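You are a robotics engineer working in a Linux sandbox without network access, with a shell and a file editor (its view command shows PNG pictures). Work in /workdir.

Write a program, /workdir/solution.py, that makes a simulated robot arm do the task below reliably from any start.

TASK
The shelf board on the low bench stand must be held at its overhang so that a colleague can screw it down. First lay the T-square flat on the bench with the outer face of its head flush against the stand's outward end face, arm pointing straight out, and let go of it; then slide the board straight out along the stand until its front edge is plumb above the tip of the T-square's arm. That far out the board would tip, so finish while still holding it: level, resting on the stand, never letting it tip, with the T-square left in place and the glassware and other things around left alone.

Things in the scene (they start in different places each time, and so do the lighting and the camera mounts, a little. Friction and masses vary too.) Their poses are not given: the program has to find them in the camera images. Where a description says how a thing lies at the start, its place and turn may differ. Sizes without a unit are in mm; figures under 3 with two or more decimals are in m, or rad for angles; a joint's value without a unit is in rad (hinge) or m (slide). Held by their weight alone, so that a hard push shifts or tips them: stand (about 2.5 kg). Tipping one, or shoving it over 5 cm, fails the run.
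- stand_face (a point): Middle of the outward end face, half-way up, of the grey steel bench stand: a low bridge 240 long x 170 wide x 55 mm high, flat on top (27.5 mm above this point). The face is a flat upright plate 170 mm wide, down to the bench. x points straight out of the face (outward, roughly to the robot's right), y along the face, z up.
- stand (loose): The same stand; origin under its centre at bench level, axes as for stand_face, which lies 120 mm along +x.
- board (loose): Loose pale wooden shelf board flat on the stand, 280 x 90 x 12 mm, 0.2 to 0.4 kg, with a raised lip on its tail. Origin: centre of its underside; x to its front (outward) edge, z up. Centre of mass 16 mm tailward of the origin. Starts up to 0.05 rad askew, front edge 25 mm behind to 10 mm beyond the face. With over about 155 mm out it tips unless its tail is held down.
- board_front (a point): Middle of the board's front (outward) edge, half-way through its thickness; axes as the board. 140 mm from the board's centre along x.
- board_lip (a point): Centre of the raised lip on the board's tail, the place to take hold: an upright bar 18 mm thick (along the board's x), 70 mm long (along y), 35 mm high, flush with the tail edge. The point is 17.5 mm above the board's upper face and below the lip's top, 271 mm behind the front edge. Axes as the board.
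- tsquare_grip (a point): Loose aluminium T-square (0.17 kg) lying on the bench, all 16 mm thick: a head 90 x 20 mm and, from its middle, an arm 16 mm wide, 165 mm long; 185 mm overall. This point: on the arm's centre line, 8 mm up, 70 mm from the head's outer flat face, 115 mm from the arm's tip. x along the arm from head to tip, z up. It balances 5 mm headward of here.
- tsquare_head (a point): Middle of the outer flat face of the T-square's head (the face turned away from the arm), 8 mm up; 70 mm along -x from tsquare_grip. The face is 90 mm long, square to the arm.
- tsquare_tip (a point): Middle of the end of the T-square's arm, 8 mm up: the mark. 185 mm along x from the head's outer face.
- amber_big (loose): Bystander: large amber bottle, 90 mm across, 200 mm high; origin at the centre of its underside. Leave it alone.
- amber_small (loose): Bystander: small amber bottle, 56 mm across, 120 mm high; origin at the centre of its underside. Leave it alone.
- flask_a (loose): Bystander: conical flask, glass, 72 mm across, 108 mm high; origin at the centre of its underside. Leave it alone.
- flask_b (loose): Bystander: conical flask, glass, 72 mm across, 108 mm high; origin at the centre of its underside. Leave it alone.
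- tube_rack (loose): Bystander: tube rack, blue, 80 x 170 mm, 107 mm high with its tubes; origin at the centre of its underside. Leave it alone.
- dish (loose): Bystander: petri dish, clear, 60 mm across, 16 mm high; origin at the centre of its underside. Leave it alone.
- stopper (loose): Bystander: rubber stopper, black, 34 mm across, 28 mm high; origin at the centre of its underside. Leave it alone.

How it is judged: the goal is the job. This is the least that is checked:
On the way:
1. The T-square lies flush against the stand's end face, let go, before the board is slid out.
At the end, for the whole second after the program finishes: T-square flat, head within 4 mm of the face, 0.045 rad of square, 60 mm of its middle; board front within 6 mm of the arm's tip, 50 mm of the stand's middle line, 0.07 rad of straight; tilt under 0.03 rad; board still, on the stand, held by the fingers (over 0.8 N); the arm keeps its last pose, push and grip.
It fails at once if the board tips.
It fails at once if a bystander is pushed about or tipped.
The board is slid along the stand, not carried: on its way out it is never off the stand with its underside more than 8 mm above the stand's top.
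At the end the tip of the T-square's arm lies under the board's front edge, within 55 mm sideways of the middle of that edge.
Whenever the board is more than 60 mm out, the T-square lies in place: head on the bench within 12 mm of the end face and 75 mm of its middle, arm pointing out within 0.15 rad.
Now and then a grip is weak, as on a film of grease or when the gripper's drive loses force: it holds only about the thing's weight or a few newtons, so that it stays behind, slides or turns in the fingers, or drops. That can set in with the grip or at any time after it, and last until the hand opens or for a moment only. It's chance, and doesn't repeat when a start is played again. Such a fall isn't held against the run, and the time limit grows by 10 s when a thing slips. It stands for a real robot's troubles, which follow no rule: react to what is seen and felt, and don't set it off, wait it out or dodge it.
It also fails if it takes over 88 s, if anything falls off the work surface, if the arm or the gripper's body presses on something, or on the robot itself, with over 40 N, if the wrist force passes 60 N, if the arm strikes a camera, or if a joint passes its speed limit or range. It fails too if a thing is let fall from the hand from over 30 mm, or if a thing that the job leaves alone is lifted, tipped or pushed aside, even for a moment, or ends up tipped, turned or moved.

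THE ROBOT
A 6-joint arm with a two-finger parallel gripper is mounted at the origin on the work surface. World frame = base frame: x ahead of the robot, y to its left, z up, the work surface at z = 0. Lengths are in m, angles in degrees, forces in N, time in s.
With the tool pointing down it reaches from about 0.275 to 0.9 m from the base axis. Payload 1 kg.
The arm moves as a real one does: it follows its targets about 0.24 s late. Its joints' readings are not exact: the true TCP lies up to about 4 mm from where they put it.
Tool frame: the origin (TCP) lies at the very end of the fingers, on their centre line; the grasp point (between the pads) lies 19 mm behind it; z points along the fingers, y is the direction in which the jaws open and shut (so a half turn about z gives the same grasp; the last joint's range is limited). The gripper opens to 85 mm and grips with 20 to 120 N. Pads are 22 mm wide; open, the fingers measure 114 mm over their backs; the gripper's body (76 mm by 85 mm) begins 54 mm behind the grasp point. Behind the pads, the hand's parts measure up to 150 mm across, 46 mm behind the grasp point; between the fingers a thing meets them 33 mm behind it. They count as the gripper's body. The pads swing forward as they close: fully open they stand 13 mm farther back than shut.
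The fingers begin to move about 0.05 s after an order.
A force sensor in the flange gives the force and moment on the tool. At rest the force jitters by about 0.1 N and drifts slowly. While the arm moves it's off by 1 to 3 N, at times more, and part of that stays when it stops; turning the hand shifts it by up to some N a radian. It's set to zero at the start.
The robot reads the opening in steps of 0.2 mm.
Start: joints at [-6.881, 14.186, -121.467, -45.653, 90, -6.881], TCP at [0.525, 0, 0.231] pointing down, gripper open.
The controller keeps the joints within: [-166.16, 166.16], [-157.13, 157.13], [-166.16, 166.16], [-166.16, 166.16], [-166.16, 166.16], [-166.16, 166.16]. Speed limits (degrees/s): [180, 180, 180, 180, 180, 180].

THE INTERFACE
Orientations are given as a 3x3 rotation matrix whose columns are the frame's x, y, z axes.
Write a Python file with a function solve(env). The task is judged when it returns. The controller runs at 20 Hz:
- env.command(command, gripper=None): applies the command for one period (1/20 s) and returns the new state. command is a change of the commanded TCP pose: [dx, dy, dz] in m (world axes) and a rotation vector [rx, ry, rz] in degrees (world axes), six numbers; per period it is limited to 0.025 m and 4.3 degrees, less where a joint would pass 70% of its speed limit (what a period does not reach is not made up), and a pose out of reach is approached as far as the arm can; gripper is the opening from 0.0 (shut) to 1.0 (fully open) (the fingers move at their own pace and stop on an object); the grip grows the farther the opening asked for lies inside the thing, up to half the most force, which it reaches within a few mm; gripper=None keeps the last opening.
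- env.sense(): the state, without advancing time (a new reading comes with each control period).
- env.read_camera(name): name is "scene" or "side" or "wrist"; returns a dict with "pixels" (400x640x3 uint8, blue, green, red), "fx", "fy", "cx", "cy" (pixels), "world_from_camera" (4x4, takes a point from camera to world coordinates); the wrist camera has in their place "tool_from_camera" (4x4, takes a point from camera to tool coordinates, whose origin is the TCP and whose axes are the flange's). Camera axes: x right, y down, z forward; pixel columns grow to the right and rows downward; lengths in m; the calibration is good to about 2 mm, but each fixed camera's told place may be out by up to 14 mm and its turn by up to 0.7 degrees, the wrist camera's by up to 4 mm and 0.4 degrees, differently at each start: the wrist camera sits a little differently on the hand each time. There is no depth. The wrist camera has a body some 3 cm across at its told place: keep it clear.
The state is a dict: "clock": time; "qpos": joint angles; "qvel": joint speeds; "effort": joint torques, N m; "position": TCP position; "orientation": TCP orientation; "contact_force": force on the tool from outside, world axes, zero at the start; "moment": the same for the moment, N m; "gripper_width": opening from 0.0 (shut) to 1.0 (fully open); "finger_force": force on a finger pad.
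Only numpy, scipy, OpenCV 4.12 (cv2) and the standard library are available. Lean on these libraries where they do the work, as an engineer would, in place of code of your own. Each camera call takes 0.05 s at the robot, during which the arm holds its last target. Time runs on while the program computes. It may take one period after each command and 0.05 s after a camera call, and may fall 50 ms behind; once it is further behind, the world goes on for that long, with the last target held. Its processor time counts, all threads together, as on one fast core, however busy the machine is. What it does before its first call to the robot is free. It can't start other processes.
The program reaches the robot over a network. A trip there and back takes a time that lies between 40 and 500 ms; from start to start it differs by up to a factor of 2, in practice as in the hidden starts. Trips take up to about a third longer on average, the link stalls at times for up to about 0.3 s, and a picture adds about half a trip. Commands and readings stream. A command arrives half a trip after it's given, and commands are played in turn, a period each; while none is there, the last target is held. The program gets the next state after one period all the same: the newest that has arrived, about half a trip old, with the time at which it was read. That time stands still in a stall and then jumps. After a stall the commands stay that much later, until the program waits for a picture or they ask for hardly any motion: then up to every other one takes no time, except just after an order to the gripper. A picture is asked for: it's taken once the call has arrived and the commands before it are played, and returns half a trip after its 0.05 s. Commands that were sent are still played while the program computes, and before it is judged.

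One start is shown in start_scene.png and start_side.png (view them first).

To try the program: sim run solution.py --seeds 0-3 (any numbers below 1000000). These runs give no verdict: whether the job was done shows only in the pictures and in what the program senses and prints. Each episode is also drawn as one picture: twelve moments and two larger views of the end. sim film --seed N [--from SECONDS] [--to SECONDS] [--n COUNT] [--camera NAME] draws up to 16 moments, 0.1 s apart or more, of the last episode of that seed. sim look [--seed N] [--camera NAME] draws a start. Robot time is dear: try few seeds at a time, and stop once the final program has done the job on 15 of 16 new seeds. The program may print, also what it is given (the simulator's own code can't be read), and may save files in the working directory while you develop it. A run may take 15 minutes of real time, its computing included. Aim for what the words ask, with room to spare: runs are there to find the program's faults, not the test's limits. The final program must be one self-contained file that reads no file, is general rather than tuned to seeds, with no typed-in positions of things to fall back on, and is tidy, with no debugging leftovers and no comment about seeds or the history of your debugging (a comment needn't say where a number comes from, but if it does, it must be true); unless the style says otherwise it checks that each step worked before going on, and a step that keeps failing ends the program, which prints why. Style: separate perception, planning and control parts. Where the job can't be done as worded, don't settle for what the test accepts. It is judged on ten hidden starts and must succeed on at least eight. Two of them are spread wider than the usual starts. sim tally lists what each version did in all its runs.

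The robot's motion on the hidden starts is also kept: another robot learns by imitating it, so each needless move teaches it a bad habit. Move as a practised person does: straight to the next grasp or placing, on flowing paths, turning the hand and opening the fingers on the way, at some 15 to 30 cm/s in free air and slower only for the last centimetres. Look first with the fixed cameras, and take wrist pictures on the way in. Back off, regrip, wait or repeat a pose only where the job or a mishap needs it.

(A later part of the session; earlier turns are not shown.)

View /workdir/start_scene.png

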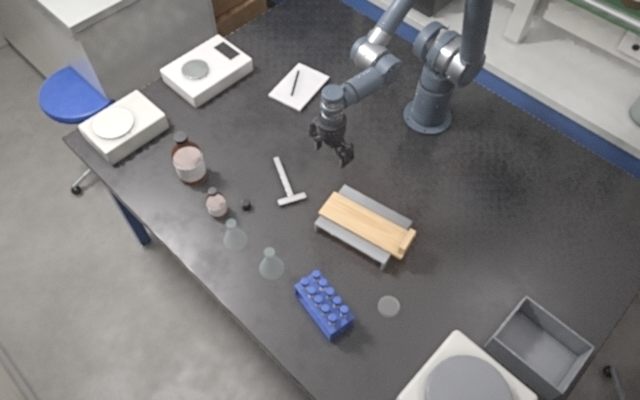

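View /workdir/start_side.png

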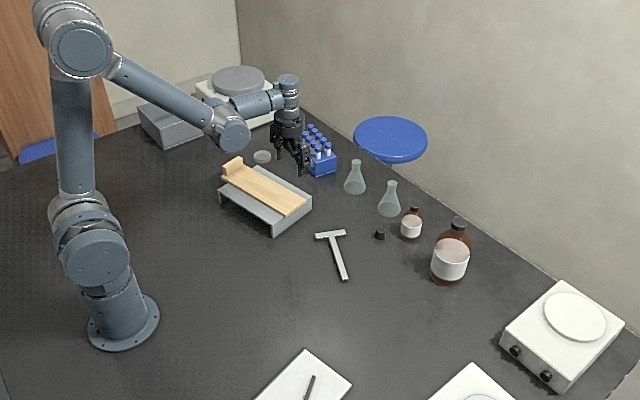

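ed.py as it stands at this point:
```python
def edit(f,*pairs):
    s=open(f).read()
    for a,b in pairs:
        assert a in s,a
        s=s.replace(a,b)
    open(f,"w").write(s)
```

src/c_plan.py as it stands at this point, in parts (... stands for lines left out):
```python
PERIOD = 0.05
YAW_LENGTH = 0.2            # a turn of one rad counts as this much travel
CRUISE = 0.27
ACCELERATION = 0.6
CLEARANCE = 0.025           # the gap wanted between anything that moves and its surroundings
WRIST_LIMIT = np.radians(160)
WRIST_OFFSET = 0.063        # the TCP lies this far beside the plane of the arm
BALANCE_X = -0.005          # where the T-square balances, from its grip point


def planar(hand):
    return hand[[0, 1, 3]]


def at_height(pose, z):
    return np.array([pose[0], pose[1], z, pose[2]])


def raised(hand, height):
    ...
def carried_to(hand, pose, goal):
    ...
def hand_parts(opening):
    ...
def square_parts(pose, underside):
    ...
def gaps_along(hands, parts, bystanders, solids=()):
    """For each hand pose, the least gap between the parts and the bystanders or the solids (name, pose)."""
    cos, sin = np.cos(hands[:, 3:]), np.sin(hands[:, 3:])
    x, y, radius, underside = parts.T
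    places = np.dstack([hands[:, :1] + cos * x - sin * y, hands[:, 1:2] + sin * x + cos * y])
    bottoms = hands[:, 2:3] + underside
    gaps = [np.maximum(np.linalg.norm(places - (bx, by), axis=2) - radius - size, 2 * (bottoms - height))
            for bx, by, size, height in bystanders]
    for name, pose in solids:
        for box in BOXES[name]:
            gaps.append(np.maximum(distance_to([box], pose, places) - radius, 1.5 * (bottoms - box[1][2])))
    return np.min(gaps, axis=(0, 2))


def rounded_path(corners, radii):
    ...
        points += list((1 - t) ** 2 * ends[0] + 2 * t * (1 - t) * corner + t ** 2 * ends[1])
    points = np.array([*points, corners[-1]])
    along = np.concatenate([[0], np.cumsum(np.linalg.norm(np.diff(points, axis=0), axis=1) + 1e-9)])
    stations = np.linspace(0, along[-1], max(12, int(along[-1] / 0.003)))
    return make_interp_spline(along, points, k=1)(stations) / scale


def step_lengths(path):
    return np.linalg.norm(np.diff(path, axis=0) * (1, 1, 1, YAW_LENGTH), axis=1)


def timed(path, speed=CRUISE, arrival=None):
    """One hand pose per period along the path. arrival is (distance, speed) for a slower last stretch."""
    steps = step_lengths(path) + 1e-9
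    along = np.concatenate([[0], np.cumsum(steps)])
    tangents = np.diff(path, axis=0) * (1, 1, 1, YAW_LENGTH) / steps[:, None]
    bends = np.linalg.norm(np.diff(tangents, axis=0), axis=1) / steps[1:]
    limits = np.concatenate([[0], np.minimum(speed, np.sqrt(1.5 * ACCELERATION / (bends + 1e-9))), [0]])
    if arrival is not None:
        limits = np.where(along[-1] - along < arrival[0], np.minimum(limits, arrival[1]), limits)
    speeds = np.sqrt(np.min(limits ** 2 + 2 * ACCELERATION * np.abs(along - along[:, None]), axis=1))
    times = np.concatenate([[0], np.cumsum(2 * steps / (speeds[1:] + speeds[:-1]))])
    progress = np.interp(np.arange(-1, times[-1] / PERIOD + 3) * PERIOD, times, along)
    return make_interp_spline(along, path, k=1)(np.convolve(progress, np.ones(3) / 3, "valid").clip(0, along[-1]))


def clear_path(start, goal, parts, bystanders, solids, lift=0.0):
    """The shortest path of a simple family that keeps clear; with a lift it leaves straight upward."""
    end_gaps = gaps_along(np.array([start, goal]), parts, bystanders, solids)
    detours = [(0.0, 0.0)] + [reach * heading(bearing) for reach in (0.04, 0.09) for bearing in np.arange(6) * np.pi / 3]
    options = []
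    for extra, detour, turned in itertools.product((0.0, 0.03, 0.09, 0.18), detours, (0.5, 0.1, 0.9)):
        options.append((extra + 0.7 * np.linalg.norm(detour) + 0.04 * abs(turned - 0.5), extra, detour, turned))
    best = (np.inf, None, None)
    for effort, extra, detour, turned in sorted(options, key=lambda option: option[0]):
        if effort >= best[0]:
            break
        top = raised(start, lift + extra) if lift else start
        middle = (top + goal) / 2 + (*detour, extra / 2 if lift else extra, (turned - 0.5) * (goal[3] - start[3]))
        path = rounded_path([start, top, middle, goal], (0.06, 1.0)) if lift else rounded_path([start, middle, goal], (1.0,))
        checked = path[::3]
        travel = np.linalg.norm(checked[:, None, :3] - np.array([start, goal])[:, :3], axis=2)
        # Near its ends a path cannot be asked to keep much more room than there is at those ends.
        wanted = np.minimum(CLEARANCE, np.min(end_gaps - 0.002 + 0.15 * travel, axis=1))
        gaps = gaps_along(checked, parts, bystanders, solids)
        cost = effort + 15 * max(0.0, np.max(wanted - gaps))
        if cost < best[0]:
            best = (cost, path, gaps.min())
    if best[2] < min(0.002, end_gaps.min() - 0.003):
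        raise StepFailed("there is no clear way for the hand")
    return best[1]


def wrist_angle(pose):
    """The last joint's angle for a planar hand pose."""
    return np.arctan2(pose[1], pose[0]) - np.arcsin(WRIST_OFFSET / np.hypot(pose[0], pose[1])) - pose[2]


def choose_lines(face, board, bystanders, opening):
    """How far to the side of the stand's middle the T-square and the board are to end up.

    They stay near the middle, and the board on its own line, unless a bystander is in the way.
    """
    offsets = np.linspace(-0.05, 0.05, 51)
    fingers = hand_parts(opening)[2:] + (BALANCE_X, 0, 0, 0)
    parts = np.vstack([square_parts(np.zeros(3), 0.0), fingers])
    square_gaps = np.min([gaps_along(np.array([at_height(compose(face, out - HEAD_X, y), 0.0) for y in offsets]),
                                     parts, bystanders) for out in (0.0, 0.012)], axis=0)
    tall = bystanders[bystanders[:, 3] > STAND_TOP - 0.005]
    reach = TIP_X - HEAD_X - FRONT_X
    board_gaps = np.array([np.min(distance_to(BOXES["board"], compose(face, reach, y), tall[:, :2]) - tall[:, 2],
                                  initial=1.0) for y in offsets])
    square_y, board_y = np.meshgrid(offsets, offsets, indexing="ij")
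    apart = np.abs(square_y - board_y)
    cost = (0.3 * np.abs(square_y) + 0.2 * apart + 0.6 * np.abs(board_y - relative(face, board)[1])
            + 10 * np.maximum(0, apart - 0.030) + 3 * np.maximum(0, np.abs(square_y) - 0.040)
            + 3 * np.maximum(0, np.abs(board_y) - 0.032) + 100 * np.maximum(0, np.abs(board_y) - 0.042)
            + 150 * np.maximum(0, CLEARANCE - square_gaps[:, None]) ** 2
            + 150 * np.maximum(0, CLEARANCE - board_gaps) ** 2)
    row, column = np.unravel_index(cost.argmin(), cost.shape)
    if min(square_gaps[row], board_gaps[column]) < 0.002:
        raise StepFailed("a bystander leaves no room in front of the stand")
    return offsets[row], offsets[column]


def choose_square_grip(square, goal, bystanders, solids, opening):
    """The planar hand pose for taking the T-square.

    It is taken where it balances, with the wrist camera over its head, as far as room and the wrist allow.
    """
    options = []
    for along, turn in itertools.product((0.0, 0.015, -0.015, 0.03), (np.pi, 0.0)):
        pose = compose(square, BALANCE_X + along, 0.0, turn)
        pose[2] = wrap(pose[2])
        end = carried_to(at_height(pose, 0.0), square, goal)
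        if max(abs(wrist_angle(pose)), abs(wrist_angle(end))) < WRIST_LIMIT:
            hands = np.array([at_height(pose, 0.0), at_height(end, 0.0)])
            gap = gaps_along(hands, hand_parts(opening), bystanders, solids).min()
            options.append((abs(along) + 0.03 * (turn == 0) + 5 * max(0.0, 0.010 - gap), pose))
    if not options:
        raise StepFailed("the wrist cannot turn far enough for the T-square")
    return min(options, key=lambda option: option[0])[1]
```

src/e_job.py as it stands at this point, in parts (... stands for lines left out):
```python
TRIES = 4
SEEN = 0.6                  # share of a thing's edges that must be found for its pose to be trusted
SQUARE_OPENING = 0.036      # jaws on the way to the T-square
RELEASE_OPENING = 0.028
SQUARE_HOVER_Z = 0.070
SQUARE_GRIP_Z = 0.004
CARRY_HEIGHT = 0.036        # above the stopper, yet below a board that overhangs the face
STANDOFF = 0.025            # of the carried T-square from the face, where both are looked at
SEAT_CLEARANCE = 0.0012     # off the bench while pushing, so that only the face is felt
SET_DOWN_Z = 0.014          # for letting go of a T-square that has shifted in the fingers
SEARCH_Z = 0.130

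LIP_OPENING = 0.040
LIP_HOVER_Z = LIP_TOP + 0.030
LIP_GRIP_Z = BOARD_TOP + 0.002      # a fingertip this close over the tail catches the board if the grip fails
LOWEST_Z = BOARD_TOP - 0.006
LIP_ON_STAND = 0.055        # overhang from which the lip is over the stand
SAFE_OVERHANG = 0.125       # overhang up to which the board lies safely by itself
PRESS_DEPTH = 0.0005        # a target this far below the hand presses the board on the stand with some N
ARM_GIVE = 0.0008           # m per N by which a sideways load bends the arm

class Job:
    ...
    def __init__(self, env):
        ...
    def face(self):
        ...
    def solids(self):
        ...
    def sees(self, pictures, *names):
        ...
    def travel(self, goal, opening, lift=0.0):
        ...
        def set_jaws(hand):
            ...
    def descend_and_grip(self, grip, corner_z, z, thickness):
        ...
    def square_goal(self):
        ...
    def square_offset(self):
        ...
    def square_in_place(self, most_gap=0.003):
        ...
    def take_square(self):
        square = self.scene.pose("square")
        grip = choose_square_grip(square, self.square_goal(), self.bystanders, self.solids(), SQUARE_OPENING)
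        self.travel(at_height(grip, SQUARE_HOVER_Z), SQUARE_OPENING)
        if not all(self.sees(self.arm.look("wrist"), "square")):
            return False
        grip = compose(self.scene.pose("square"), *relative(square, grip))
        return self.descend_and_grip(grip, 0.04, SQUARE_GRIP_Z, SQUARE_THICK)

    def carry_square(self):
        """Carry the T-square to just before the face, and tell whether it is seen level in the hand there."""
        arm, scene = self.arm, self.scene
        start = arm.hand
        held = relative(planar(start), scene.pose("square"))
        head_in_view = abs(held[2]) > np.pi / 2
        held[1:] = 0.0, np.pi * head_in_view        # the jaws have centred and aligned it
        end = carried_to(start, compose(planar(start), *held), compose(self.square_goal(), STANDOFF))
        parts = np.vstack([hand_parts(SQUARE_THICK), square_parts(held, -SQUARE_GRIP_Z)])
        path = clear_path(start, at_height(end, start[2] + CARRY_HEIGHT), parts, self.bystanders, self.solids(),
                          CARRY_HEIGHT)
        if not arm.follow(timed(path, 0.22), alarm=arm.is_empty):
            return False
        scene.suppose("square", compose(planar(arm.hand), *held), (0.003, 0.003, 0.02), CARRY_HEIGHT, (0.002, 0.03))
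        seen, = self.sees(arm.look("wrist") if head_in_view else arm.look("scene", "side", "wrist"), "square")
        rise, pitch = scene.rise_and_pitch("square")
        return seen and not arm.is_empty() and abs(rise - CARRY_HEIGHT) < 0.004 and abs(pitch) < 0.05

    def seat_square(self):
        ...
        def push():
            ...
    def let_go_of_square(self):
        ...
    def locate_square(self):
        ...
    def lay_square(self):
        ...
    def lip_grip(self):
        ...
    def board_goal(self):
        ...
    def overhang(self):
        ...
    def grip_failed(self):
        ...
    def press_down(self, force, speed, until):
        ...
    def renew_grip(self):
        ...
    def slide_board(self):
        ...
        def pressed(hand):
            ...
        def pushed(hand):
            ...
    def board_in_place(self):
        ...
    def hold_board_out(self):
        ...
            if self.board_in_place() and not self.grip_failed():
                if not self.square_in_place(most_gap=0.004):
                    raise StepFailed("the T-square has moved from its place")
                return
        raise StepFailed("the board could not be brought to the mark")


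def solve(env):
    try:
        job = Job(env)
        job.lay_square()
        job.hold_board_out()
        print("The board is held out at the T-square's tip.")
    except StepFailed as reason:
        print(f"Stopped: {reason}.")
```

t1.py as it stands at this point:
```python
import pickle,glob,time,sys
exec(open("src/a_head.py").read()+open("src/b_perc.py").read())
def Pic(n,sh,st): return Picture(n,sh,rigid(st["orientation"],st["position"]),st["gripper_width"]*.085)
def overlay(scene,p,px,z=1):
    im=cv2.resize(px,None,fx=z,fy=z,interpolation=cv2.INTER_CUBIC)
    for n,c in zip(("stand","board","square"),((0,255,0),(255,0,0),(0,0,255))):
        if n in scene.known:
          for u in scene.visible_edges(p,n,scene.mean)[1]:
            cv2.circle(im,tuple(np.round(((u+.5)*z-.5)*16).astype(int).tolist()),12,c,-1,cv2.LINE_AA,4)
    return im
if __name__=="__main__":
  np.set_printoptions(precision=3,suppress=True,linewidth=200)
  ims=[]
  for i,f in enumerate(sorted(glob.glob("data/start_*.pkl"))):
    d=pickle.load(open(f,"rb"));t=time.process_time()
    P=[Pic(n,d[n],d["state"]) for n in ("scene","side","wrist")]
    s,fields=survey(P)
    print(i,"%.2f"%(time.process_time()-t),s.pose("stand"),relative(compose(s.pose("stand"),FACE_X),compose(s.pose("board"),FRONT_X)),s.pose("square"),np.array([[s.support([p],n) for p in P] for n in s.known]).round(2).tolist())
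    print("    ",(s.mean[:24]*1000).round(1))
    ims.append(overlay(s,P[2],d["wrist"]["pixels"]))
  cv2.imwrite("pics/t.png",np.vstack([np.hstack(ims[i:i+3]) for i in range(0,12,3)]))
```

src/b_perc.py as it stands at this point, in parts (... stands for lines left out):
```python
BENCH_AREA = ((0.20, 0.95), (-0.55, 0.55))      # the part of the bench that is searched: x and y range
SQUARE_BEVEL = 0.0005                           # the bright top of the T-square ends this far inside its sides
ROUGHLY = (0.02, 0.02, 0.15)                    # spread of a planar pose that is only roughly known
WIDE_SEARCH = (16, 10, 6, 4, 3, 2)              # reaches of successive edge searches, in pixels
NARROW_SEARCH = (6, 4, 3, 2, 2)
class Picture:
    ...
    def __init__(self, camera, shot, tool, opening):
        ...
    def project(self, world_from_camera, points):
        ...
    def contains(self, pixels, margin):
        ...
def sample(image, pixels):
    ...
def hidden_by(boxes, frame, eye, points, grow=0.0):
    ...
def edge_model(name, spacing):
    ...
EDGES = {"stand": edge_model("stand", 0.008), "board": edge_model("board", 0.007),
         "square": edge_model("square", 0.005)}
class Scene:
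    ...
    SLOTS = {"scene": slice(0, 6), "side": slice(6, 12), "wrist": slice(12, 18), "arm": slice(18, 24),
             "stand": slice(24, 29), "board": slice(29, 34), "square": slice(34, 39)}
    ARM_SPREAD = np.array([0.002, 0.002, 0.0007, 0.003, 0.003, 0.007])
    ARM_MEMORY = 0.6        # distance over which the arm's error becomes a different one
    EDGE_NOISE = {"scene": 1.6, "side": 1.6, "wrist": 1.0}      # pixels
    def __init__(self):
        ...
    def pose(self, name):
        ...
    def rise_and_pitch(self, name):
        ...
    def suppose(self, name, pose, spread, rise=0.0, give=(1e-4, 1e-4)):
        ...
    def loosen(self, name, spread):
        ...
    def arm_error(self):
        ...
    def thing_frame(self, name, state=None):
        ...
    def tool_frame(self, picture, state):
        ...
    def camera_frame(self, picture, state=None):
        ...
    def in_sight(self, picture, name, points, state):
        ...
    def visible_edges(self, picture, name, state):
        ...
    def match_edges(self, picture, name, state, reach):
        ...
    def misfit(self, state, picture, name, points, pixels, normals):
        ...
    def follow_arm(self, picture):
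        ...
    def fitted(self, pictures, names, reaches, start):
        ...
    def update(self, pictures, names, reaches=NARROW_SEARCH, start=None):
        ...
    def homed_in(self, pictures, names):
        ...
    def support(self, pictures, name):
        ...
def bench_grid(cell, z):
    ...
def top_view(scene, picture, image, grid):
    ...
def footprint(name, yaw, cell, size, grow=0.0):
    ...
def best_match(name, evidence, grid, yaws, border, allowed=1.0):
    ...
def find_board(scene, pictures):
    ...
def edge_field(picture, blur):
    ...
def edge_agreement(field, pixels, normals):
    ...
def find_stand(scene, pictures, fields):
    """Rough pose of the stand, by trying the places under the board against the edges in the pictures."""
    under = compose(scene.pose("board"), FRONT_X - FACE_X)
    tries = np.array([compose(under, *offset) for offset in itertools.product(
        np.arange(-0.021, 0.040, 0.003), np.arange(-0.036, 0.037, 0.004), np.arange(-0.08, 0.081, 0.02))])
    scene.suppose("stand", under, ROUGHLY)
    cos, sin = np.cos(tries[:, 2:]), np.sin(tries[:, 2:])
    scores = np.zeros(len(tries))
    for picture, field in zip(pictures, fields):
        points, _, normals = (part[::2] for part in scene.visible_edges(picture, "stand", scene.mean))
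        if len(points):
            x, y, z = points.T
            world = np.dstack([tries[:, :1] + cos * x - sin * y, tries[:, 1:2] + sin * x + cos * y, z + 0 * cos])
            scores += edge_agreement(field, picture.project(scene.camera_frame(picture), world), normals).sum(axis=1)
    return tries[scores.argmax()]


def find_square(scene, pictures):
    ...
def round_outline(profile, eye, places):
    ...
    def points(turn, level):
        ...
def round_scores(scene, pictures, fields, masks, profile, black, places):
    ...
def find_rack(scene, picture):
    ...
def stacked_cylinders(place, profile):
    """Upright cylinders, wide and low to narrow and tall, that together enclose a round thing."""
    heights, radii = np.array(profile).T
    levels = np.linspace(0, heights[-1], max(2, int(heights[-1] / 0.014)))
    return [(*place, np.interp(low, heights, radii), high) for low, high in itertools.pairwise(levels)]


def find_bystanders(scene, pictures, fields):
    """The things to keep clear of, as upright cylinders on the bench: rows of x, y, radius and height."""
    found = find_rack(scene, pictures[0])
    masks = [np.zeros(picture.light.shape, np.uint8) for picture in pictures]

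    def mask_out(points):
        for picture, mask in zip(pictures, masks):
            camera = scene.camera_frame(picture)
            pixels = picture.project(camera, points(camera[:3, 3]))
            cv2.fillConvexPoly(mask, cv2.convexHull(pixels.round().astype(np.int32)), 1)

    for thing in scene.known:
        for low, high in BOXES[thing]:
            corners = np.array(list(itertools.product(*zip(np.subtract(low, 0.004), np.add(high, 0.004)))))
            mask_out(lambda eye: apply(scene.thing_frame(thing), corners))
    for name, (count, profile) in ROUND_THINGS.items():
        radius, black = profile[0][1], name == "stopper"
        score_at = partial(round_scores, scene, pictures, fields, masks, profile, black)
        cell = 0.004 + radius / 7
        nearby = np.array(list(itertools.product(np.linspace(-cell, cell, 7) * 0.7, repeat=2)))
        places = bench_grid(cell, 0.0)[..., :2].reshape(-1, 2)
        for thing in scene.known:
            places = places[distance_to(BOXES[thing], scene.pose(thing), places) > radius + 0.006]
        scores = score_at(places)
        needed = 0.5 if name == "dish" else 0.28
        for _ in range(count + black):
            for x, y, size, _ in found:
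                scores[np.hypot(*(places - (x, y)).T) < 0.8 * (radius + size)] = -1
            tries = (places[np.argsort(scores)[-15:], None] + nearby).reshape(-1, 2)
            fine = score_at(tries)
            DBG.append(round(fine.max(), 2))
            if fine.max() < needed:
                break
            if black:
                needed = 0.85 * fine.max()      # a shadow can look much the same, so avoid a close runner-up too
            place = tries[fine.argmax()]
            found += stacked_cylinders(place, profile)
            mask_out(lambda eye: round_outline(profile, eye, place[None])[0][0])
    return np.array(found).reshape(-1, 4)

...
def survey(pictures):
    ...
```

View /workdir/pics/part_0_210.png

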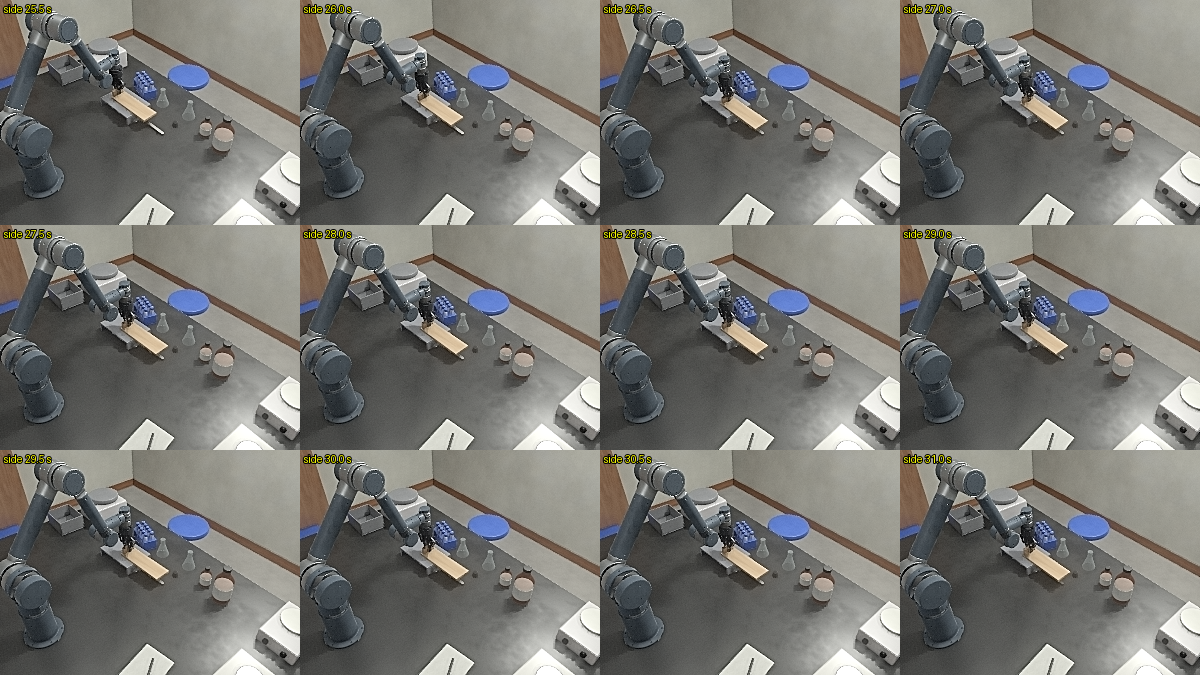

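```bash
cd /workdir; python3 - <<'E'
from ed import edit
import re
s=open("src/c_plan.py").read()
s=s[:s.index("def choose_lines")]+'''def choose_lines(face, board, bystanders, opening):
    """How far to the side of the stand's middle the T-square and the board are to end up.

    They stay near the middle, and the board on its own line, unless a bystander is in the way.
    """
    offsets = np.linspace(-0.05, 0.05, 51)

    def gaps(parts, out):
        return gaps_along(np.array([at_height(compose(face, out - HEAD_X, y), 0.0) for y in offsets]),
                          parts, bystanders)

    def square_gaps(out):
        """Room for the T-square with its head that far out, and for the fingers at their best place on it."""
        fingers = [gaps(hand_parts(opening)[2:], out + BALANCE_X + shift) - 0.1 * abs(shift) for shift in GRIP_SHIFTS]
        return np.minimum(gaps(square_parts(np.zeros(3), 0.0), out), np.max(fingers, axis=0))

    seated = square_gaps(0.0)
    arriving = np.minimum(seated, square_gaps(0.018))
    tall = bystanders[bystanders[:, 3] > STAND_TOP - 0.005]
    ends = [compose(face, TIP_X - HEAD_X - FRONT_X, y) for y in offsets]
    slid = np.array([np.min(distance_to(BOXES["board"], end, tall[:, :2]) - tall[:, 2], initial=1.0) for end in ends])

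    square_y, board_y = np.meshgrid(offsets, offsets, indexing="ij")
    apart = np.abs(square_y - board_y)
    cost = (0.3 * np.abs(square_y) + 0.2 * apart + 0.6 * np.abs(board_y - relative(face, board)[1])
            + 10 * excess(apart, 0.030) + 3 * excess(square_y, 0.040)
            + 3 * excess(board_y, 0.032) + 100 * excess(board_y, 0.042)
            + 150 * np.maximum(0, CLEARANCE - arriving[:, None]) ** 2 + 150 * np.maximum(0, CLEARANCE - slid) ** 2)
    row, column = np.unravel_index(cost.argmin(), cost.shape)
    if min(seated[row], slid[column]) < 0:
        raise StepFailed("a bystander leaves no room in front of the stand")
    return offsets[row], offsets[column]


def choose_square_grip(hand, square, goal, bystanders, solids, openings):
    """The planar hand pose for taking the T-square; openings are those for taking it and for letting go.

    It is taken where it balances, with the wrist camera over its head, as far as room and the wrist allow.
    """
    options = []
    for shift, turn in itertools.product(GRIP_SHIFTS, (np.pi, 0.0)):
        pose = compose(square, BALANCE_X + shift, 0.0, turn)
        pose[2] = wrap(pose[2])
        end = carried_to(at_height(pose, 0.0), square, goal)
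        if max(abs(wrist_angle(pose)), abs(wrist_angle(end))) < WRIST_LIMIT:
            gap = min(gaps_along(at_height(place, 0.004)[None], hand_parts(opening), bystanders, solids)[0]
                      for place, opening in zip((pose, end), openings))
            effort = abs(shift) + 0.03 * (turn == 0) + 0.012 * abs(pose[2] - hand[3])
            options.append((effort + 8 * max(0.0, 0.013 - gap), pose))
    if not options:
        raise StepFailed("the wrist cannot turn far enough for the T-square")
    return min(options, key=lambda option: option[0])[1]
'''
open("src/c_plan.py","w").write(s)
edit("src/c_plan.py",("\n\n\ndef planar(","\nGRIP_SHIFTS = (0.0, 0.015, -0.015, 0.030, -0.025, 0.045)        # places to hold it, from where it balances\n\n\ndef excess(values, limit):\n    return np.maximum(0.0, np.abs(values) - limit)\n\n\ndef planar("),
("    detours = [(0.0, 0.0)] + [reach * heading(bearing) for reach in (0.04, 0.09) for bearing in np.arange(6) * np.pi / 3]\n","    detours = [(0.0, 0.0)] + [reach * heading(k * np.pi / 3) for reach in (0.04, 0.09) for k in range(6)]\n"),
("        path = rounded_path([start, top, middle, goal], (0.06, 1.0)) if lift else rounded_path([start, middle, goal], (1.0,))\n","        corners, radii = ([start, top, middle, goal], (0.06, 1.0)) if lift else ([start, middle, goal], (1.0,))\n        path = rounded_path(corners, radii)\n"),
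("    return np.min(gaps, axis=(0, 2))","    return np.min(gaps or [np.ones_like(bottoms)], axis=(0, 2))"),
('''def step_lengths(path):
    return np.linalg.norm(np.diff(path, axis=0) * (1, 1, 1, YAW_LENGTH), axis=1)


''',""),
('''    steps = step_lengths(path) + 1e-9
''','''    legs = np.diff(path, axis=0) * (1, 1, 1, YAW_LENGTH)
    steps = np.linalg.norm(legs, axis=1) + 1e-9
'''),("np.diff(path, axis=0) * (1, 1, 1, YAW_LENGTH) / steps[:, None]","legs / steps[:, None]"),
('''the solids (name, pose)."""''','''the solids (name, pose).

    Room above a thing counts for more than room beside it, as heights are known better than places.
    """'''),
('''    """The shortest path of a simple family that keeps clear; with a lift it leaves straight upward."""''','''    """The most direct path that keeps clear; with a lift it leaves straight upward.

    The paths tried differ in extra height, in a sideways detour and in how much of the turn is done half-way.
    """'''))
edit("src/e_job.py",("choose_square_grip(square, self.square_goal(), self.bystanders, self.solids(), SQUARE_OPENING)","choose_square_grip(self.arm.hand, square, self.square_goal(), self.bystanders, self.solids(),\n                                  (SQUARE_OPENING, RELEASE_OPENING))"),
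('''        head_in_view = abs(held[2]) > np.pi / 2
        held[1:] = 0.0, np.pi * head_in_view        # the jaws have centred and aligned it
''','''        camera_over_head = abs(held[2]) > np.pi / 2
        held[1:] = 0.0, np.pi * camera_over_head        # the jaws have centred and aligned it
        face_in_view = camera_over_head and held[0] < 0.003
'''),('arm.look("wrist") if head_in_view else','arm.look("wrist") if face_in_view else'),
("BOARD_TOP + 0.002      #","BOARD_TOP + 0.0013     #"),
('''        print("The board is held out at the T-square's tip.")''','''        print(job.outcome())'''),
('''

def solve(env):''','''
    def outcome(self):
        """What the last pictures and the force sensor say about the result."""
        gap, _, square_turn = self.square_offset()
        out, sideways, turn = relative(self.face(), compose(self.scene.pose("board"), FRONT_X))
        return (f"Holding the board {out * 1000:.1f} mm out, {sideways * 1000:.0f} mm aside, {turn:.3f} rad askew, "
                f"tilted {self.scene.rise_and_pitch('board')[1]:.3f} rad, pressed with {self.arm.force[2]:.1f} N; "
                f"T-square {gap * 1000:.1f} mm from the face, {square_turn:.3f} rad off square.")


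def solve(env):'''))
s=open("src/e_job.py").read();s=re.sub(r" *dbg\(.*\n","",s);open("src/e_job.py","w").write(s)
edit("src/b_perc.py",("            DBG.append(round(fine.max(), 2))\n",""),("\nDBG=[]\n","\n\n"),
('''
    def mask_out(points):
        for picture, mask in zip(pictures, masks):
            camera = scene.camera_frame(picture)
            pixels = picture.project(camera, points(camera[:3, 3]))
            cv2.fillConvexPoly(mask, cv2.convexHull(pixels.round().astype(np.int32)), 1)

    for thing in scene.known:
        for low, high in BOXES[thing]:
            corners = np.array(list(itertools.product(*zip(np.subtract(low, 0.004), np.add(high, 0.004)))))
            mask_out(lambda eye: apply(scene.thing_frame(thing), corners))
''','''    for thing in scene.known:
        for low, high in BOXES[thing]:
            corners = np.array(list(itertools.product(*zip(np.subtract(low, 0.004), np.add(high, 0.004)))))
            for picture, mask in zip(pictures, masks):
                mask_out(mask, picture.project(scene.camera_frame(picture), apply(scene.thing_frame(thing), corners)))
'''),
("            mask_out(lambda eye: round_outline(profile, eye, place[None])[0][0])\n",'''            for picture, mask in zip(pictures, masks):
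                camera = scene.camera_frame(picture)
                mask_out(mask, picture.project(camera, round_outline(profile, camera[:3, 3], place[None])[0][0]))
'''),
("def find_bystanders",'''def mask_out(mask, pixels):
    cv2.fillConvexPoly(mask, cv2.convexHull(pixels.round().astype(np.int32)), 1)


def find_bystanders'''),
('''rows of x, y, radius and height."""
    found = find_rack''','''rows of x, y, radius and height.

    Each thing found is masked out of the pictures, so that its edges are not taken for those of another.
    """
    found = find_rack'''),
("np.arange(-0.036, 0.037, 0.004)","np.arange(-0.044, 0.045, 0.004)"))
E
cat src/a_head.py src/b_perc.py src/c_plan.py src/d_ctrl.py src/e_job.py > solution.py; awk 'length>120{print FILENAME": "FNR}' solution.py; cat solution.py
```

```text
"""Lay a T-square against a stand, then slide a shelf board out to its tip and hold it there.

Perception fits the known shapes to the pictures, planning turns the poses found into clear paths,
control streams those paths to the arm, and the job at the end strings them together.
Lengths are in m and angles in rad. A planar pose is (x, y, yaw).
"""
import itertools
from functools import partial

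import cv2
import numpy as np
from scipy.interpolate import make_interp_spline
from scipy.linalg import cholesky

cv2.setNumThreads(1)


class StepFailed(Exception):
    """A step of the job did not work and cannot be put right."""


# ======================================================================================
# Geometry of the things and of the hand
# ======================================================================================

STAND_TOP = 0.055
BOARD_TOP = 0.067
LIP_TOP = 0.102
FACE_X = 0.120          # stand origin to its outward face
FRONT_X = 0.140         # board origin to its front edge
LIP_X = -0.131          # board origin to the middle of its lip
HEAD_X = -0.070         # T-square grip point to the outer face of its head
TIP_X = 0.115           # T-square grip point to the tip of its arm
SQUARE_THICK = 0.016
LIP_THICK = 0.018
FULL_OPENING = 0.085

# Each thing is a list of boxes (low corner, high corner) about an origin at bench level.
BOXES = {
    "stand": [((-FACE_X, -0.085, 0.0), (FACE_X, 0.085, STAND_TOP))],
    "board": [((-FRONT_X, -0.045, STAND_TOP), (FRONT_X, 0.045, BOARD_TOP)),
              ((-FRONT_X, -0.035, BOARD_TOP), (-FRONT_X + LIP_THICK, 0.035, LIP_TOP))],
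    "square": [((HEAD_X, -0.045, 0.0), (HEAD_X + 0.020, 0.045, SQUARE_THICK)),
               ((HEAD_X + 0.020, -0.008, 0.0), (TIP_X, 0.008, SQUARE_THICK))],
}

# Round bystanders: how many there are, and their outline as (height, radius) pairs.
ROUND_THINGS = {
    "amber_big": (1, [(0.0, 0.045), (0.130, 0.045), (0.175, 0.020), (0.200, 0.020)]),
    "flask": (2, [(0.0, 0.036), (0.085, 0.014), (0.108, 0.014)]),
    "amber_small": (1, [(0.0, 0.028), (0.078, 0.028), (0.105, 0.013), (0.120, 0.013)]),
    "dish": (1, [(0.0, 0.030), (0.016, 0.030)]),
    "stopper": (1, [(0.0, 0.017), (0.028, 0.013)]),
}


def hand_boxes(opening):
    """Boxes in the tool frame that enclose the gripper at the given jaw opening."""
    half = opening / 2
    boxes = [((-0.040, -0.045, -0.200), (0.040, 0.045, -0.070)),
             ((-0.021, -half - 0.036, -0.110), (0.021, half + 0.036, -0.040))]
    for low, high in ((half - 0.001, half + 0.016), (-half - 0.016, -half + 0.001)):
        boxes.append(((-0.014, low, -0.050), (0.014, high, 0.002)))
    return boxes


def fingertip_setback(opening):
    """How far the fingertips stand behind the TCP at a jaw opening."""
    return 0.013 * (opening / FULL_OPENING) ** 2


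def wrap(angle):
    return (angle + np.pi) % (2 * np.pi) - np.pi


def heading(yaw):
    return np.array([np.cos(yaw), np.sin(yaw)])


def compose(pose, x=0.0, y=0.0, yaw=0.0):
    """The planar pose that lies at (x, y, yaw) in the frame of the given one."""
    place = pose[:2] + x * heading(pose[2]) + y * heading(pose[2] + np.pi / 2)
    return np.array([*place, pose[2] + yaw])


def relative(frame, pose):
    """A planar pose as seen from another."""
    offset = pose[:2] - frame[:2]
    return np.array([offset @ heading(frame[2]), offset @ heading(frame[2] + np.pi / 2),
                     wrap(pose[2] - frame[2])])


def distance_to(boxes, pose, places):
    """Distance of places on the bench from the footprint of boxes at a planar pose; zero on it."""
    local = (places - pose[:2]) @ np.column_stack([heading(pose[2]), heading(pose[2] + np.pi / 2)])
    return np.min([np.linalg.norm(local - np.clip(local, low[:2], high[:2]), axis=-1)
                   for low, high in boxes], axis=0)


def rigid(rotation, translation):
    matrix = np.eye(4)
    matrix[:3, :3], matrix[:3, 3] = rotation, translation
    return matrix


def from_twist(twist):
    return rigid(cv2.Rodrigues(twist[3:])[0], twist[:3])


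def from_planar(pose, z=0.0):
    return from_twist(np.array([pose[0], pose[1], z, 0.0, 0.0, pose[2]]))


def apply(matrix, points):
    return points @ matrix[:3, :3].T + matrix[:3, 3]


# ======================================================================================
# Perception
# ======================================================================================

BENCH_AREA = ((0.20, 0.95), (-0.55, 0.55))      # the part of the bench that is searched: x and y range
SQUARE_BEVEL = 0.0005                           # the bright top of the T-square ends this far inside its sides
ROUGHLY = (0.02, 0.02, 0.15)                    # spread of a planar pose that is only roughly known
WIDE_SEARCH = (16, 10, 6, 4, 3, 2)              # reaches of successive edge searches, in pixels
NARROW_SEARCH = (6, 4, 3, 2, 2)


class Picture:
    """One camera picture with its told calibration and the state of the hand when it was taken."""

    def __init__(self, camera, shot, tool, opening):
        self.camera = camera
        self.intrinsics = np.array([[shot["fx"], 0, shot["cx"]], [0, shot["fy"], shot["cy"]], [0, 0, 1]])
        self.mount = np.array(shot["tool_from_camera" if camera == "wrist" else "world_from_camera"])
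        self.tool, self.opening = tool, opening
        self.values = shot["pixels"].astype(np.float32) + 12
        self.colour = np.log(self.values)
        self.light = cv2.transform(self.colour, np.full((1, 3), 1 / 3))
        self.warmth = self.colour[..., 2] - self.colour[..., 0]

    def project(self, world_from_camera, points):
        rays = apply(np.linalg.inv(world_from_camera), points) @ self.intrinsics.T
        return rays[..., :2] / np.maximum(rays[..., 2:], 1e-3)

    def contains(self, pixels, margin):
        height, width = self.light.shape
        return np.all((pixels > margin) & (pixels < np.array([width, height]) - 1 - margin), axis=-1)


def sample(image, pixels):
    """Image values at a two-dimensional array of pixel positions."""
    return cv2.remap(image, pixels.astype(np.float32), None, cv2.INTER_LINEAR, borderMode=cv2.BORDER_REPLICATE)


def hidden_by(boxes, frame, eye, points, grow=0.0):
    """Which points cannot be seen from the eye because one of the boxes, given in the frame, is in the way."""
    inverse = np.linalg.inv(frame)
    origin = apply(inverse, eye)
    rays = apply(inverse, points) - origin + 1e-12
    hidden = np.zeros(len(points), bool)
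    for low, high in boxes:
        first, second = (np.add(low, 3e-4 - grow) - origin) / rays, (np.add(high, grow - 3e-4) - origin) / rays
        enter, leave = np.minimum(first, second).max(axis=1), np.maximum(first, second).min(axis=1)
        hidden |= (enter < leave) & (enter < 1) & (leave > 0)
    return hidden


def edge_model(name, spacing):
    """Points along the edges of a thing: rows of point, direction, and the normals of the two faces there."""
    rows = []
    axes = np.eye(3)
    for low, high in BOXES[name]:
        middle, half = np.add(low, high) / 2, np.subtract(high, low) / 2
        for along, across, up in ((0, 1, 2), (1, 0, 2), (2, 0, 1)):
            count = max(3, int(2 * half[along] / spacing))
            for a, b in itertools.product((-1, 1), repeat=2):
                is_top = along != 2 and b > 0
                if (name == "square" and not is_top) or (name == "stand" and along == 0 and not is_top):
                    continue
                for t in np.linspace(-1, 1, count) * (half[along] - 0.004):
                    point = middle + t * axes[along] + half * (a * axes[across] + b * axes[up])
                    rows.append((point, axes[along], a * axes[across], b * axes[up]))
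    rows = np.array(rows)
    # Where two boxes of a thing join there is no edge to see.
    beyond = rows[:, 0] + 1e-3 * (rows[:, 2] - rows[:, 3]), rows[:, 0] - 1e-3 * (rows[:, 2] - rows[:, 3])
    joined = np.zeros(len(rows), bool)
    for (low, high), points in itertools.product(BOXES[name], beyond):
        joined |= np.all((points > low) & (points < high), axis=1)
    if name == "square":
        rows[:, 0] -= SQUARE_BEVEL * rows[:, 2]
    return rows[~joined]


EDGES = {"stand": edge_model("stand", 0.008), "board": edge_model("board", 0.007),
         "square": edge_model("square", 0.005)}


class Scene:
    """Gaussian estimate of the things' poses and of the calibration errors, updated picture by picture.

    The fixed cameras, the wrist camera's mount and the arm each have a twist as their error. Each thing
    has a planar pose, and a rise and a pitch that are nil while it lies flat.
    """

    SLOTS = {"scene": slice(0, 6), "side": slice(6, 12), "wrist": slice(12, 18), "arm": slice(18, 24),
             "stand": slice(24, 29), "board": slice(29, 34), "square": slice(34, 39)}
    ARM_SPREAD = np.array([0.002, 0.002, 0.0007, 0.003, 0.003, 0.007])
    ARM_MEMORY = 0.6        # distance over which the arm's error becomes a different one
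    EDGE_NOISE = {"scene": 1.6, "side": 1.6, "wrist": 1.0}      # pixels

    def __init__(self):
        fixed, wrist = [0.008] * 3 + [0.007] * 3, [0.002] * 3 + [0.004] * 3
        self.mean = np.zeros(39)
        self.covariance = np.diag(np.concatenate([fixed, fixed, wrist, self.ARM_SPREAD, np.ones(15)]) ** 2)
        self.known = []
        self.last_tool = None

    def pose(self, name):
        return self.mean[self.SLOTS[name]][:3].copy()

    def rise_and_pitch(self, name):
        return self.mean[self.SLOTS[name]][3:].copy()

    def suppose(self, name, pose, spread, rise=0.0, give=(1e-4, 1e-4)):
        """Replace what is known of a thing by a guess; give is the spread of its rise and its pitch."""
        slot = self.SLOTS[name]
        self.mean[slot] = [*pose, rise, 0.0]
        self.covariance[slot, :] = self.covariance[:, slot] = 0
        self.covariance[slot, slot] = np.diag(np.square([*spread, *give]))
        if name not in self.known:
            self.known.append(name)

    def loosen(self, name, spread):
        """Allow that a thing, or an error, may have changed a little."""
        slot = self.SLOTS[name]
        self.covariance[slot, slot] += np.diag(np.square(spread))

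    def arm_error(self):
        """True minus reported (x, y, z, yaw) of the hand, where it was when the last picture was taken."""
        return self.mean[self.SLOTS["arm"]][[0, 1, 2, 5]]

    def thing_frame(self, name, state=None):
        values = (self.mean if state is None else state)[self.SLOTS[name]]
        return from_planar(values, values[3]) @ from_twist(np.array([0, 0, 0, 0, values[4], 0]))

    def tool_frame(self, picture, state):
        error = from_twist(state[self.SLOTS["arm"]])
        return rigid(error[:3, :3] @ picture.tool[:3, :3], picture.tool[:3, 3] + error[:3, 3])

    def camera_frame(self, picture, state=None):
        state = self.mean if state is None else state
        mount = picture.mount @ from_twist(state[self.SLOTS[picture.camera]])
        return self.tool_frame(picture, state) @ mount if picture.camera == "wrist" else mount

    def in_sight(self, picture, name, points, state):
        """Which world points of a thing are inside the picture and not behind the hand or a known thing."""
        camera = self.camera_frame(picture, state)
        eye = camera[:3, 3]
        hidden = hidden_by(hand_boxes(picture.opening), self.tool_frame(picture, state), eye, points)
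        for other in ["board"] if name == "board" else self.known:
            # Shade and reflections blur the T-square's edges next to the stand, so those are left out too.
            grow = 0.006 if name == "square" != other else 0.0
            hidden |= hidden_by(BOXES[other], self.thing_frame(other, state), eye, points, grow)
        return ~hidden & picture.contains(picture.project(camera, points), 4)

    def visible_edges(self, picture, name, state):
        """Model points of the thing's visible edges, with their pixels and the edges' outward normals there."""
        model = EDGES[name]
        frame, camera = self.thing_frame(name, state), self.camera_frame(picture, state)
        to_eye = apply(np.linalg.inv(frame), camera[:3, 3]) - model[:, 0]
        facing = np.einsum("nfi,ni->nf", model[:, 2:], to_eye) > 0
        keep = facing[:, 0] != facing[:, 1] if name == "board" else facing.any(axis=1)
        keep &= self.in_sight(picture, name, apply(frame, model[:, 0]), state)
        model, facing = model[keep], facing[keep]
        # Outward means away from the top face or, where that is not seen, from the face that is.
        outward = np.where(facing[:, 1:], model[:, 2], model[:, 3])
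        pixels, ahead, beside = (picture.project(camera, apply(frame, model[:, 0] + 1e-3 * step))
                                 for step in (0, model[:, 1], outward))
        normals = (ahead - pixels)[:, ::-1] * (1, -1)
        normals *= np.sign(np.sum(normals * (beside - pixels), axis=1, keepdims=True))
        return model[:, 0], pixels, normals / (np.linalg.norm(normals, axis=1, keepdims=True) + 1e-12)

    def match_edges(self, picture, name, state, reach):
        """Search across each visible edge, up to reach pixels, for its place in the picture."""
        points, pixels, normals = self.visible_edges(picture, name, state)
        if len(points) == 0:
            return points, pixels, normals, 0
        offsets = np.arange(-reach - 1.5, reach + 1.6, 0.5)
        across = pixels[:, None] + offsets[:, None] * normals[:, None]
        along = normals[:, None, ::-1] * (1, -1)
        profiles = sum(sample(picture.values, across + t * along) for t in (-1.5, 0, 1.5))
        if name != "board":
            profiles = profiles ** 2        # undoes the gamma, which shifts blurred edges to their dark side
        drop = (profiles[:, :-3] - profiles[:, 3:]) / profiles.mean(axis=(1, 2), keepdims=True)
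        # The board is warmer and the T-square's top is brighter than what lies around them.
        if name == "board":
            strength = drop[..., 2] - drop[..., 0]
        else:
            strength = drop.mean(axis=2) if name == "square" else np.sqrt(np.mean(drop ** 2, axis=2))
        offsets = (offsets[:-3] + offsets[3:]) / 2
        left, middle, right = strength[:, :-2], strength[:, 1:-1], strength[:, 2:]
        peaks = (middle >= left) & (middle > right) & (middle > (0.04 if name == "board" else 0.08))
        merit = np.where(peaks, np.sqrt(np.abs(middle)) * np.exp(-(offsets[1:-1] / reach) ** 2), 0)
        rows = np.flatnonzero(merit.max(axis=1) > 0)
        best = merit[rows].argmax(axis=1)
        a, b, c = left[rows, best], middle[rows, best], right[rows, best]
        shift = offsets[1:-1][best] + 0.25 * (a - c) / (a - 2 * b + c)
        return points[rows], pixels[rows] + shift[:, None] * normals[rows], normals[rows], len(points)

    def misfit(self, state, picture, name, points, pixels, normals):
        """Distances of model points from their matched edges, in units of the noise, and the derivatives."""
< truncated lines 313-937 >
... = 0.004
CARRY_HEIGHT = 0.036        # above the stopper, yet below a board that overhangs the face
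STANDOFF = 0.025            # of the carried T-square from the face, where both are looked at
SEAT_CLEARANCE = 0.0012     # off the bench while pushing, so that only the face is felt
SET_DOWN_Z = 0.014          # for letting go of a T-square that has shifted in the fingers
SEARCH_Z = 0.130

LIP_OPENING = 0.040
LIP_HOVER_Z = LIP_TOP + 0.030
LIP_GRIP_Z = BOARD_TOP + 0.0013     # a fingertip this close over the tail catches the board if the grip fails
LOWEST_Z = BOARD_TOP - 0.006
LIP_ON_STAND = 0.055        # overhang from which the lip is over the stand
SAFE_OVERHANG = 0.125       # overhang up to which the board lies safely by itself
PRESS_DEPTH = 0.0005        # a target this far below the hand presses the board on the stand with some N
ARM_GIVE = 0.0008           # m per N by which a sideways load bends the arm


class Job:
    """The steps of the job. Each is checked by sight or by feel before the next begins."""

    def __init__(self, env):
        self.arm = Arm(env)
        pictures = self.arm.look("scene", "side", "wrist")
        self.scene, fields = survey(pictures)
        for name in self.scene.known:
            if self.scene.support(pictures, name) < SEEN:
                raise StepFailed(f"the {name} was not found in the first pictures")
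        self.arm.error = self.scene.arm_error()
        self.bystanders = find_bystanders(self.scene, pictures, fields)
        self.square_line, self.board_line = choose_lines(
            self.face(), compose(self.scene.pose("board"), FRONT_X), self.bystanders, RELEASE_OPENING)
        self.drag = 2.0     # N of friction on the sliding board, measured while it slides
        self.last_firm = 0.0

    def face(self):
        return compose(self.scene.pose("stand"), FACE_X)

    def solids(self):
        return [(name, self.scene.pose(name)) for name in ("stand", "board")]

    def sees(self, pictures, *names):
        """Fit the named things and then everything to the pictures; tell for each whether it was seen well."""
        self.scene.update(pictures, self.scene.known, start=self.scene.homed_in(pictures, names))
        self.arm.error = self.scene.arm_error()
        return [self.scene.support(pictures, name) > SEEN for name in names]

    def travel(self, goal, opening, lift=0.0):
        """Bring the empty hand to a pose, setting the jaws on the way once they are clear."""
        arm = self.arm
        path = clear_path(arm.hand, goal, hand_parts(opening), self.bystanders, self.solids(), lift)
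        clear_z = arm.hand[2] + 0.6 * lift if lift else 0.0

        def set_jaws(hand):
            if hand[2] > clear_z:
                arm.jaws = opening
            return hand

        arm.tare()
        if not arm.follow(timed(path), steer=set_jaws):
            raise StepFailed("the hand ran into something")

    def descend_and_grip(self, grip, corner_z, z, thickness):
        """Come down over a planar hand pose and close the jaws; a grip that feels weak is taken afresh."""
        arm = self.arm
        opening = arm.jaws
        grip = np.array([*grip[:2], arm.hand[3] + wrap(grip[2] - arm.hand[3])])
        arm.tare()
        path = rounded_path([arm.hand, at_height(grip, corner_z), at_height(grip, z)], (0.02,))
        if not arm.follow(timed(path, 0.15, (0.012, 0.05))):
            return False
        arm.hold(0.15)
        for _ in range(2):
            if arm.grip(thickness):
                return True
            print("The grip is not firm; letting go.")
            arm.release(opening)
        return False

    # ---------------------------------------------------------------- the T-square

    def square_goal(self):
        return compose(self.face(), -HEAD_X, self.square_line)

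    def square_offset(self):
        """The T-square's head as seen from the middle of the face: gap, sideways, turn."""
        return relative(self.face(), compose(self.scene.pose("square"), HEAD_X))

    def square_in_place(self, most_gap=0.003):
        gap, sideways, turn = self.square_offset()
        return abs(gap) < most_gap and abs(sideways - self.square_line) < 0.008 and abs(turn) < 0.03

    def take_square(self):
        square = self.scene.pose("square")
        grip = choose_square_grip(self.arm.hand, square, self.square_goal(), self.bystanders, self.solids(),
                                  (SQUARE_OPENING, RELEASE_OPENING))
        self.travel(at_height(grip, SQUARE_HOVER_Z), SQUARE_OPENING)
        if not all(self.sees(self.arm.look("wrist"), "square")):
            return False
        grip = compose(self.scene.pose("square"), *relative(square, grip))
        return self.descend_and_grip(grip, 0.04, SQUARE_GRIP_Z, SQUARE_THICK)

    def carry_square(self):
        """Carry the T-square to just before the face, and tell whether it is seen level in the hand there."""
        arm, scene = self.arm, self.scene
        start = arm.hand
        held = relative(planar(start), scene.pose("square"))
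        camera_over_head = abs(held[2]) > np.pi / 2
        held[1:] = 0.0, np.pi * camera_over_head        # the jaws have centred and aligned it
        face_in_view = camera_over_head and held[0] < 0.003
        end = carried_to(start, compose(planar(start), *held), compose(self.square_goal(), STANDOFF))
        parts = np.vstack([hand_parts(SQUARE_THICK), square_parts(held, -SQUARE_GRIP_Z)])
        path = clear_path(start, at_height(end, start[2] + CARRY_HEIGHT), parts, self.bystanders, self.solids(),
                          CARRY_HEIGHT)
        if not arm.follow(timed(path, 0.22), alarm=arm.is_empty):
            return False
        scene.suppose("square", compose(planar(arm.hand), *held), (0.003, 0.003, 0.02), CARRY_HEIGHT, (0.002, 0.03))
        seen, = self.sees(arm.look("wrist") if face_in_view else arm.look("scene", "side", "wrist"), "square")
        rise, pitch = scene.rise_and_pitch("square")
        return seen and not arm.is_empty() and abs(rise - CARRY_HEIGHT) < 0.004 and abs(pitch) < 0.05

    def seat_square(self):
        """Lower the T-square, bring its head up against the face until that is felt, and let go."""
        arm, scene = self.arm, self.scene
        outward = np.array([*heading(self.face()[2]), 0.0, 0.0])
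        seat = at_height(carried_to(arm.hand, scene.pose("square"), self.square_goal()),
                         arm.hand[2] - CARRY_HEIGHT + SEAT_CLEARANCE)
        arm.tare()
        path = rounded_path([arm.hand, raised(seat + 0.010 * outward, 0.001), seat - 0.0005 * outward], (0.012,))
        if not arm.follow(timed(path, 0.10, (0.012, 0.025)), alarm=arm.is_empty):
            return False

        def push():
            """The force from the face, less what rubbing on the bench could explain."""
            return arm.force @ outward[:3] - 0.5 * max(0.0, arm.force[2] - 1.5)

        for _ in range(5):
            arm.catch_up(0.3, until=lambda: push() > 3.0)
            if arm.is_empty():
                return False
            if push() > 1.8:
                break
            arm.move(arm.hand - 0.0012 * outward)
        arm.release(RELEASE_OPENING)
        scene.suppose("square", self.square_goal(), (0.004, 0.004, 0.03))
        for name in ("stand", "board"):
            scene.loosen(name, (0.0005, 0.0005, 0.002, 0.0, 0.0))
        return True

    def let_go_of_square(self):
        """Put down a T-square that is still between the fingers, and lift the hand clear."""
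        arm = self.arm
        arm.catch_up()
        if arm.jaws == 0 and not arm.is_empty() and arm.hand[2] > SET_DOWN_Z:
            arm.tare()
            arm.move(at_height(planar(arm.hand), SET_DOWN_Z), 0.04, alarm=lambda: arm.force[2] > 10)
            arm.catch_up()
        arm.release(max(RELEASE_OPENING, arm.jaws))
        arm.move(at_height(planar(arm.hand), max(arm.hand[2], SEARCH_Z)))

    def locate_square(self):
        """Search the whole bench for the T-square."""
        pictures = self.arm.look("scene", "side", "wrist")
        self.scene.suppose("square", find_square(self.scene, pictures), ROUGHLY)
        if not all(self.sees(pictures, "square")):
            raise StepFailed("the T-square was lost from sight")

    def lay_square(self):
        """Lay the T-square against the face, and end above the board's lip with both looked at."""
        for _ in range(TRIES):
            if not (self.take_square() and self.carry_square() and self.seat_square()):
                print("The T-square slipped; looking for it again.")
                self.let_go_of_square()
                self.locate_square()
                continue
            self.travel(at_height(self.lip_grip(), LIP_HOVER_Z), LIP_OPENING, lift=0.10)
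            board_seen, square_seen = self.sees(self.arm.look("scene", "wrist"), "board", "square")
            if not board_seen:
                raise StepFailed("the board is not where it was")
            if not (square_seen and self.square_in_place()):
                self.locate_square()
            if self.square_in_place():
                return
            print("The T-square does not lie flush; laying it again.")
        raise StepFailed("the T-square could not be laid against the stand")

    # ---------------------------------------------------------------- the board

    def lip_grip(self):
        pose = compose(self.scene.pose("board"), LIP_X, 0.0, np.pi / 2)
        return np.array([*pose[:2], wrap(pose[2])])

    def board_goal(self):
        """The board's pose with its front edge over the T-square's tip.

        The head was felt to touch the face, so a gap that the cameras show is mostly their error.
        """
        gap = max(0.0, self.square_offset()[0]) / 3
        return compose(self.face(), gap + TIP_X - HEAD_X - FRONT_X, self.board_line)

    def overhang(self):
        """How far the board is out, going by the hand on its lip."""
        return relative(self.face(), planar(self.arm.actual))[0] + FRONT_X - LIP_X

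    def grip_failed(self):
        """Whether the grip on the lip has felt weak for longer than a jolt lasts."""
        if self.arm.holds(LIP_THICK):
            self.last_firm = self.arm.state["clock"]
        return self.arm.state["clock"] - self.last_firm > 0.08

    def press_down(self, force, speed, until):
        """Sink until the force is felt. If the pads slide on the lip, a fingertip lands on the board."""
        arm = self.arm
        floor = LOWEST_Z - fingertip_setback(arm.opening)
        while arm.force[2] < force and not until():
            if arm.hand[2] < floor:
                raise StepFailed("the board is not felt under the fingers")
            arm.step(raised(arm.hand, -speed * PERIOD))

    def renew_grip(self):
        """Take the lip afresh after the grip went weak, with a fingertip on the tail if the board could tip."""
        arm = self.arm
        print("The grip on the board went weak.")
        arm.catch_up(0.4)
        if self.overhang() > SAFE_OVERHANG:
            self.press_down(7.0, 0.0015, until=lambda: arm.holds(LIP_THICK))
        if not arm.holds(LIP_THICK):
            forward_swing = max(0.0, fingertip_setback(arm.opening) - fingertip_setback(LIP_THICK))
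            arm.release(min(max(arm.opening, LIP_THICK) + 0.009, FULL_OPENING))
            arm.jaws = 0.0
            arm.step(raised(arm.hand, forward_swing))
            arm.grip(LIP_THICK)

    def slide_board(self):
        """Slide the held board to the mark and press it down there; False if the grip gave way."""
        arm, scene = self.arm, self.scene
        start = arm.actual
        held = relative(planar(start), scene.pose("board"))
        end = at_height(carried_to(start, scene.pose("board"), self.board_goal()), start[2])
        way = (end - start) * (1, 1, 0, 0)
        way /= np.linalg.norm(way) + 1e-9

        def pressed(hand):
            # Pressing on a lip that is still behind the stand would tip the board backward.
            z = arm.actual[2] - PRESS_DEPTH if self.overhang() > LIP_ON_STAND else start[2] + PRESS_DEPTH
            return at_height(planar(hand), np.clip(z, LOWEST_Z, start[2] + PRESS_DEPTH))

        def pushed(hand):
            # Friction bends the arm back from its target, so the target leads by that much.
            if (arm.actual - start) @ way > 0.02:
                self.drag += 0.15 * (np.clip(-arm.force @ way[:3], 0.0, 7.0) - self.drag)
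            return pressed(hand + way * ARM_GIVE * self.drag)

        arrived = arm.follow(timed(rounded_path([start, end], ()), 0.10, (0.025, 0.04)), self.grip_failed, pushed)
        if arrived:
            arm.catch_up(0.45, self.grip_failed, pressed)
            self.press_down(3.0, 0.0008, self.grip_failed)
        arrived = arrived and not self.grip_failed()
        if not arrived:
            self.renew_grip()
        arm.step(at_height(planar(arm.actual), arm.hand[2]))        # stop pushing
        scene.suppose("board", compose(planar(arm.actual), *held), (0.004, 0.004, 0.02), 0.0, (0.0007, 0.015))
        return arrived

    def board_in_place(self):
        beyond, sideways, turn = relative(self.board_goal(), self.scene.pose("board"))
        pitch = self.scene.rise_and_pitch("board")[1]
        return abs(beyond) < 0.0023 and abs(sideways) < 0.006 and abs(turn) < 0.03 and abs(pitch) < 0.022

    def hold_board_out(self):
        """Take the board by its lip, slide it to the T-square's tip and end holding it there."""
        if not self.descend_and_grip(self.lip_grip(), LIP_TOP + 0.005, LIP_GRIP_Z, LIP_THICK):
            raise StepFailed("the board's lip could not be gripped")
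        for _ in range(TRIES + 2):
            if not self.slide_board():
                continue
            if not all(self.sees(self.arm.look("side", "wrist"), "board")):
                raise StepFailed("the board was lost from sight")
            if self.board_in_place() and not self.grip_failed():
                if not self.square_in_place(most_gap=0.004):
                    raise StepFailed("the T-square has moved from its place")
                return
        raise StepFailed("the board could not be brought to the mark")

    def outcome(self):
        """What the last pictures and the force sensor say about the result."""
        gap, _, square_turn = self.square_offset()
        out, sideways, turn = relative(self.face(), compose(self.scene.pose("board"), FRONT_X))
        return (f"Holding the board {out * 1000:.1f} mm out, {sideways * 1000:.0f} mm aside, {turn:.3f} rad askew, "
                f"tilted {self.scene.rise_and_pitch('board')[1]:.3f} rad, pressed with {self.arm.force[2]:.1f} N; "
                f"T-square {gap * 1000:.1f} mm from the face, {square_turn:.3f} rad off square.")


def solve(env):
    try:
        job = Job(env)
        job.lay_square()
        job.hold_board_out()
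        print(job.outcome())
    except StepFailed as reason:
        print(f"Stopped: {reason}.")
```

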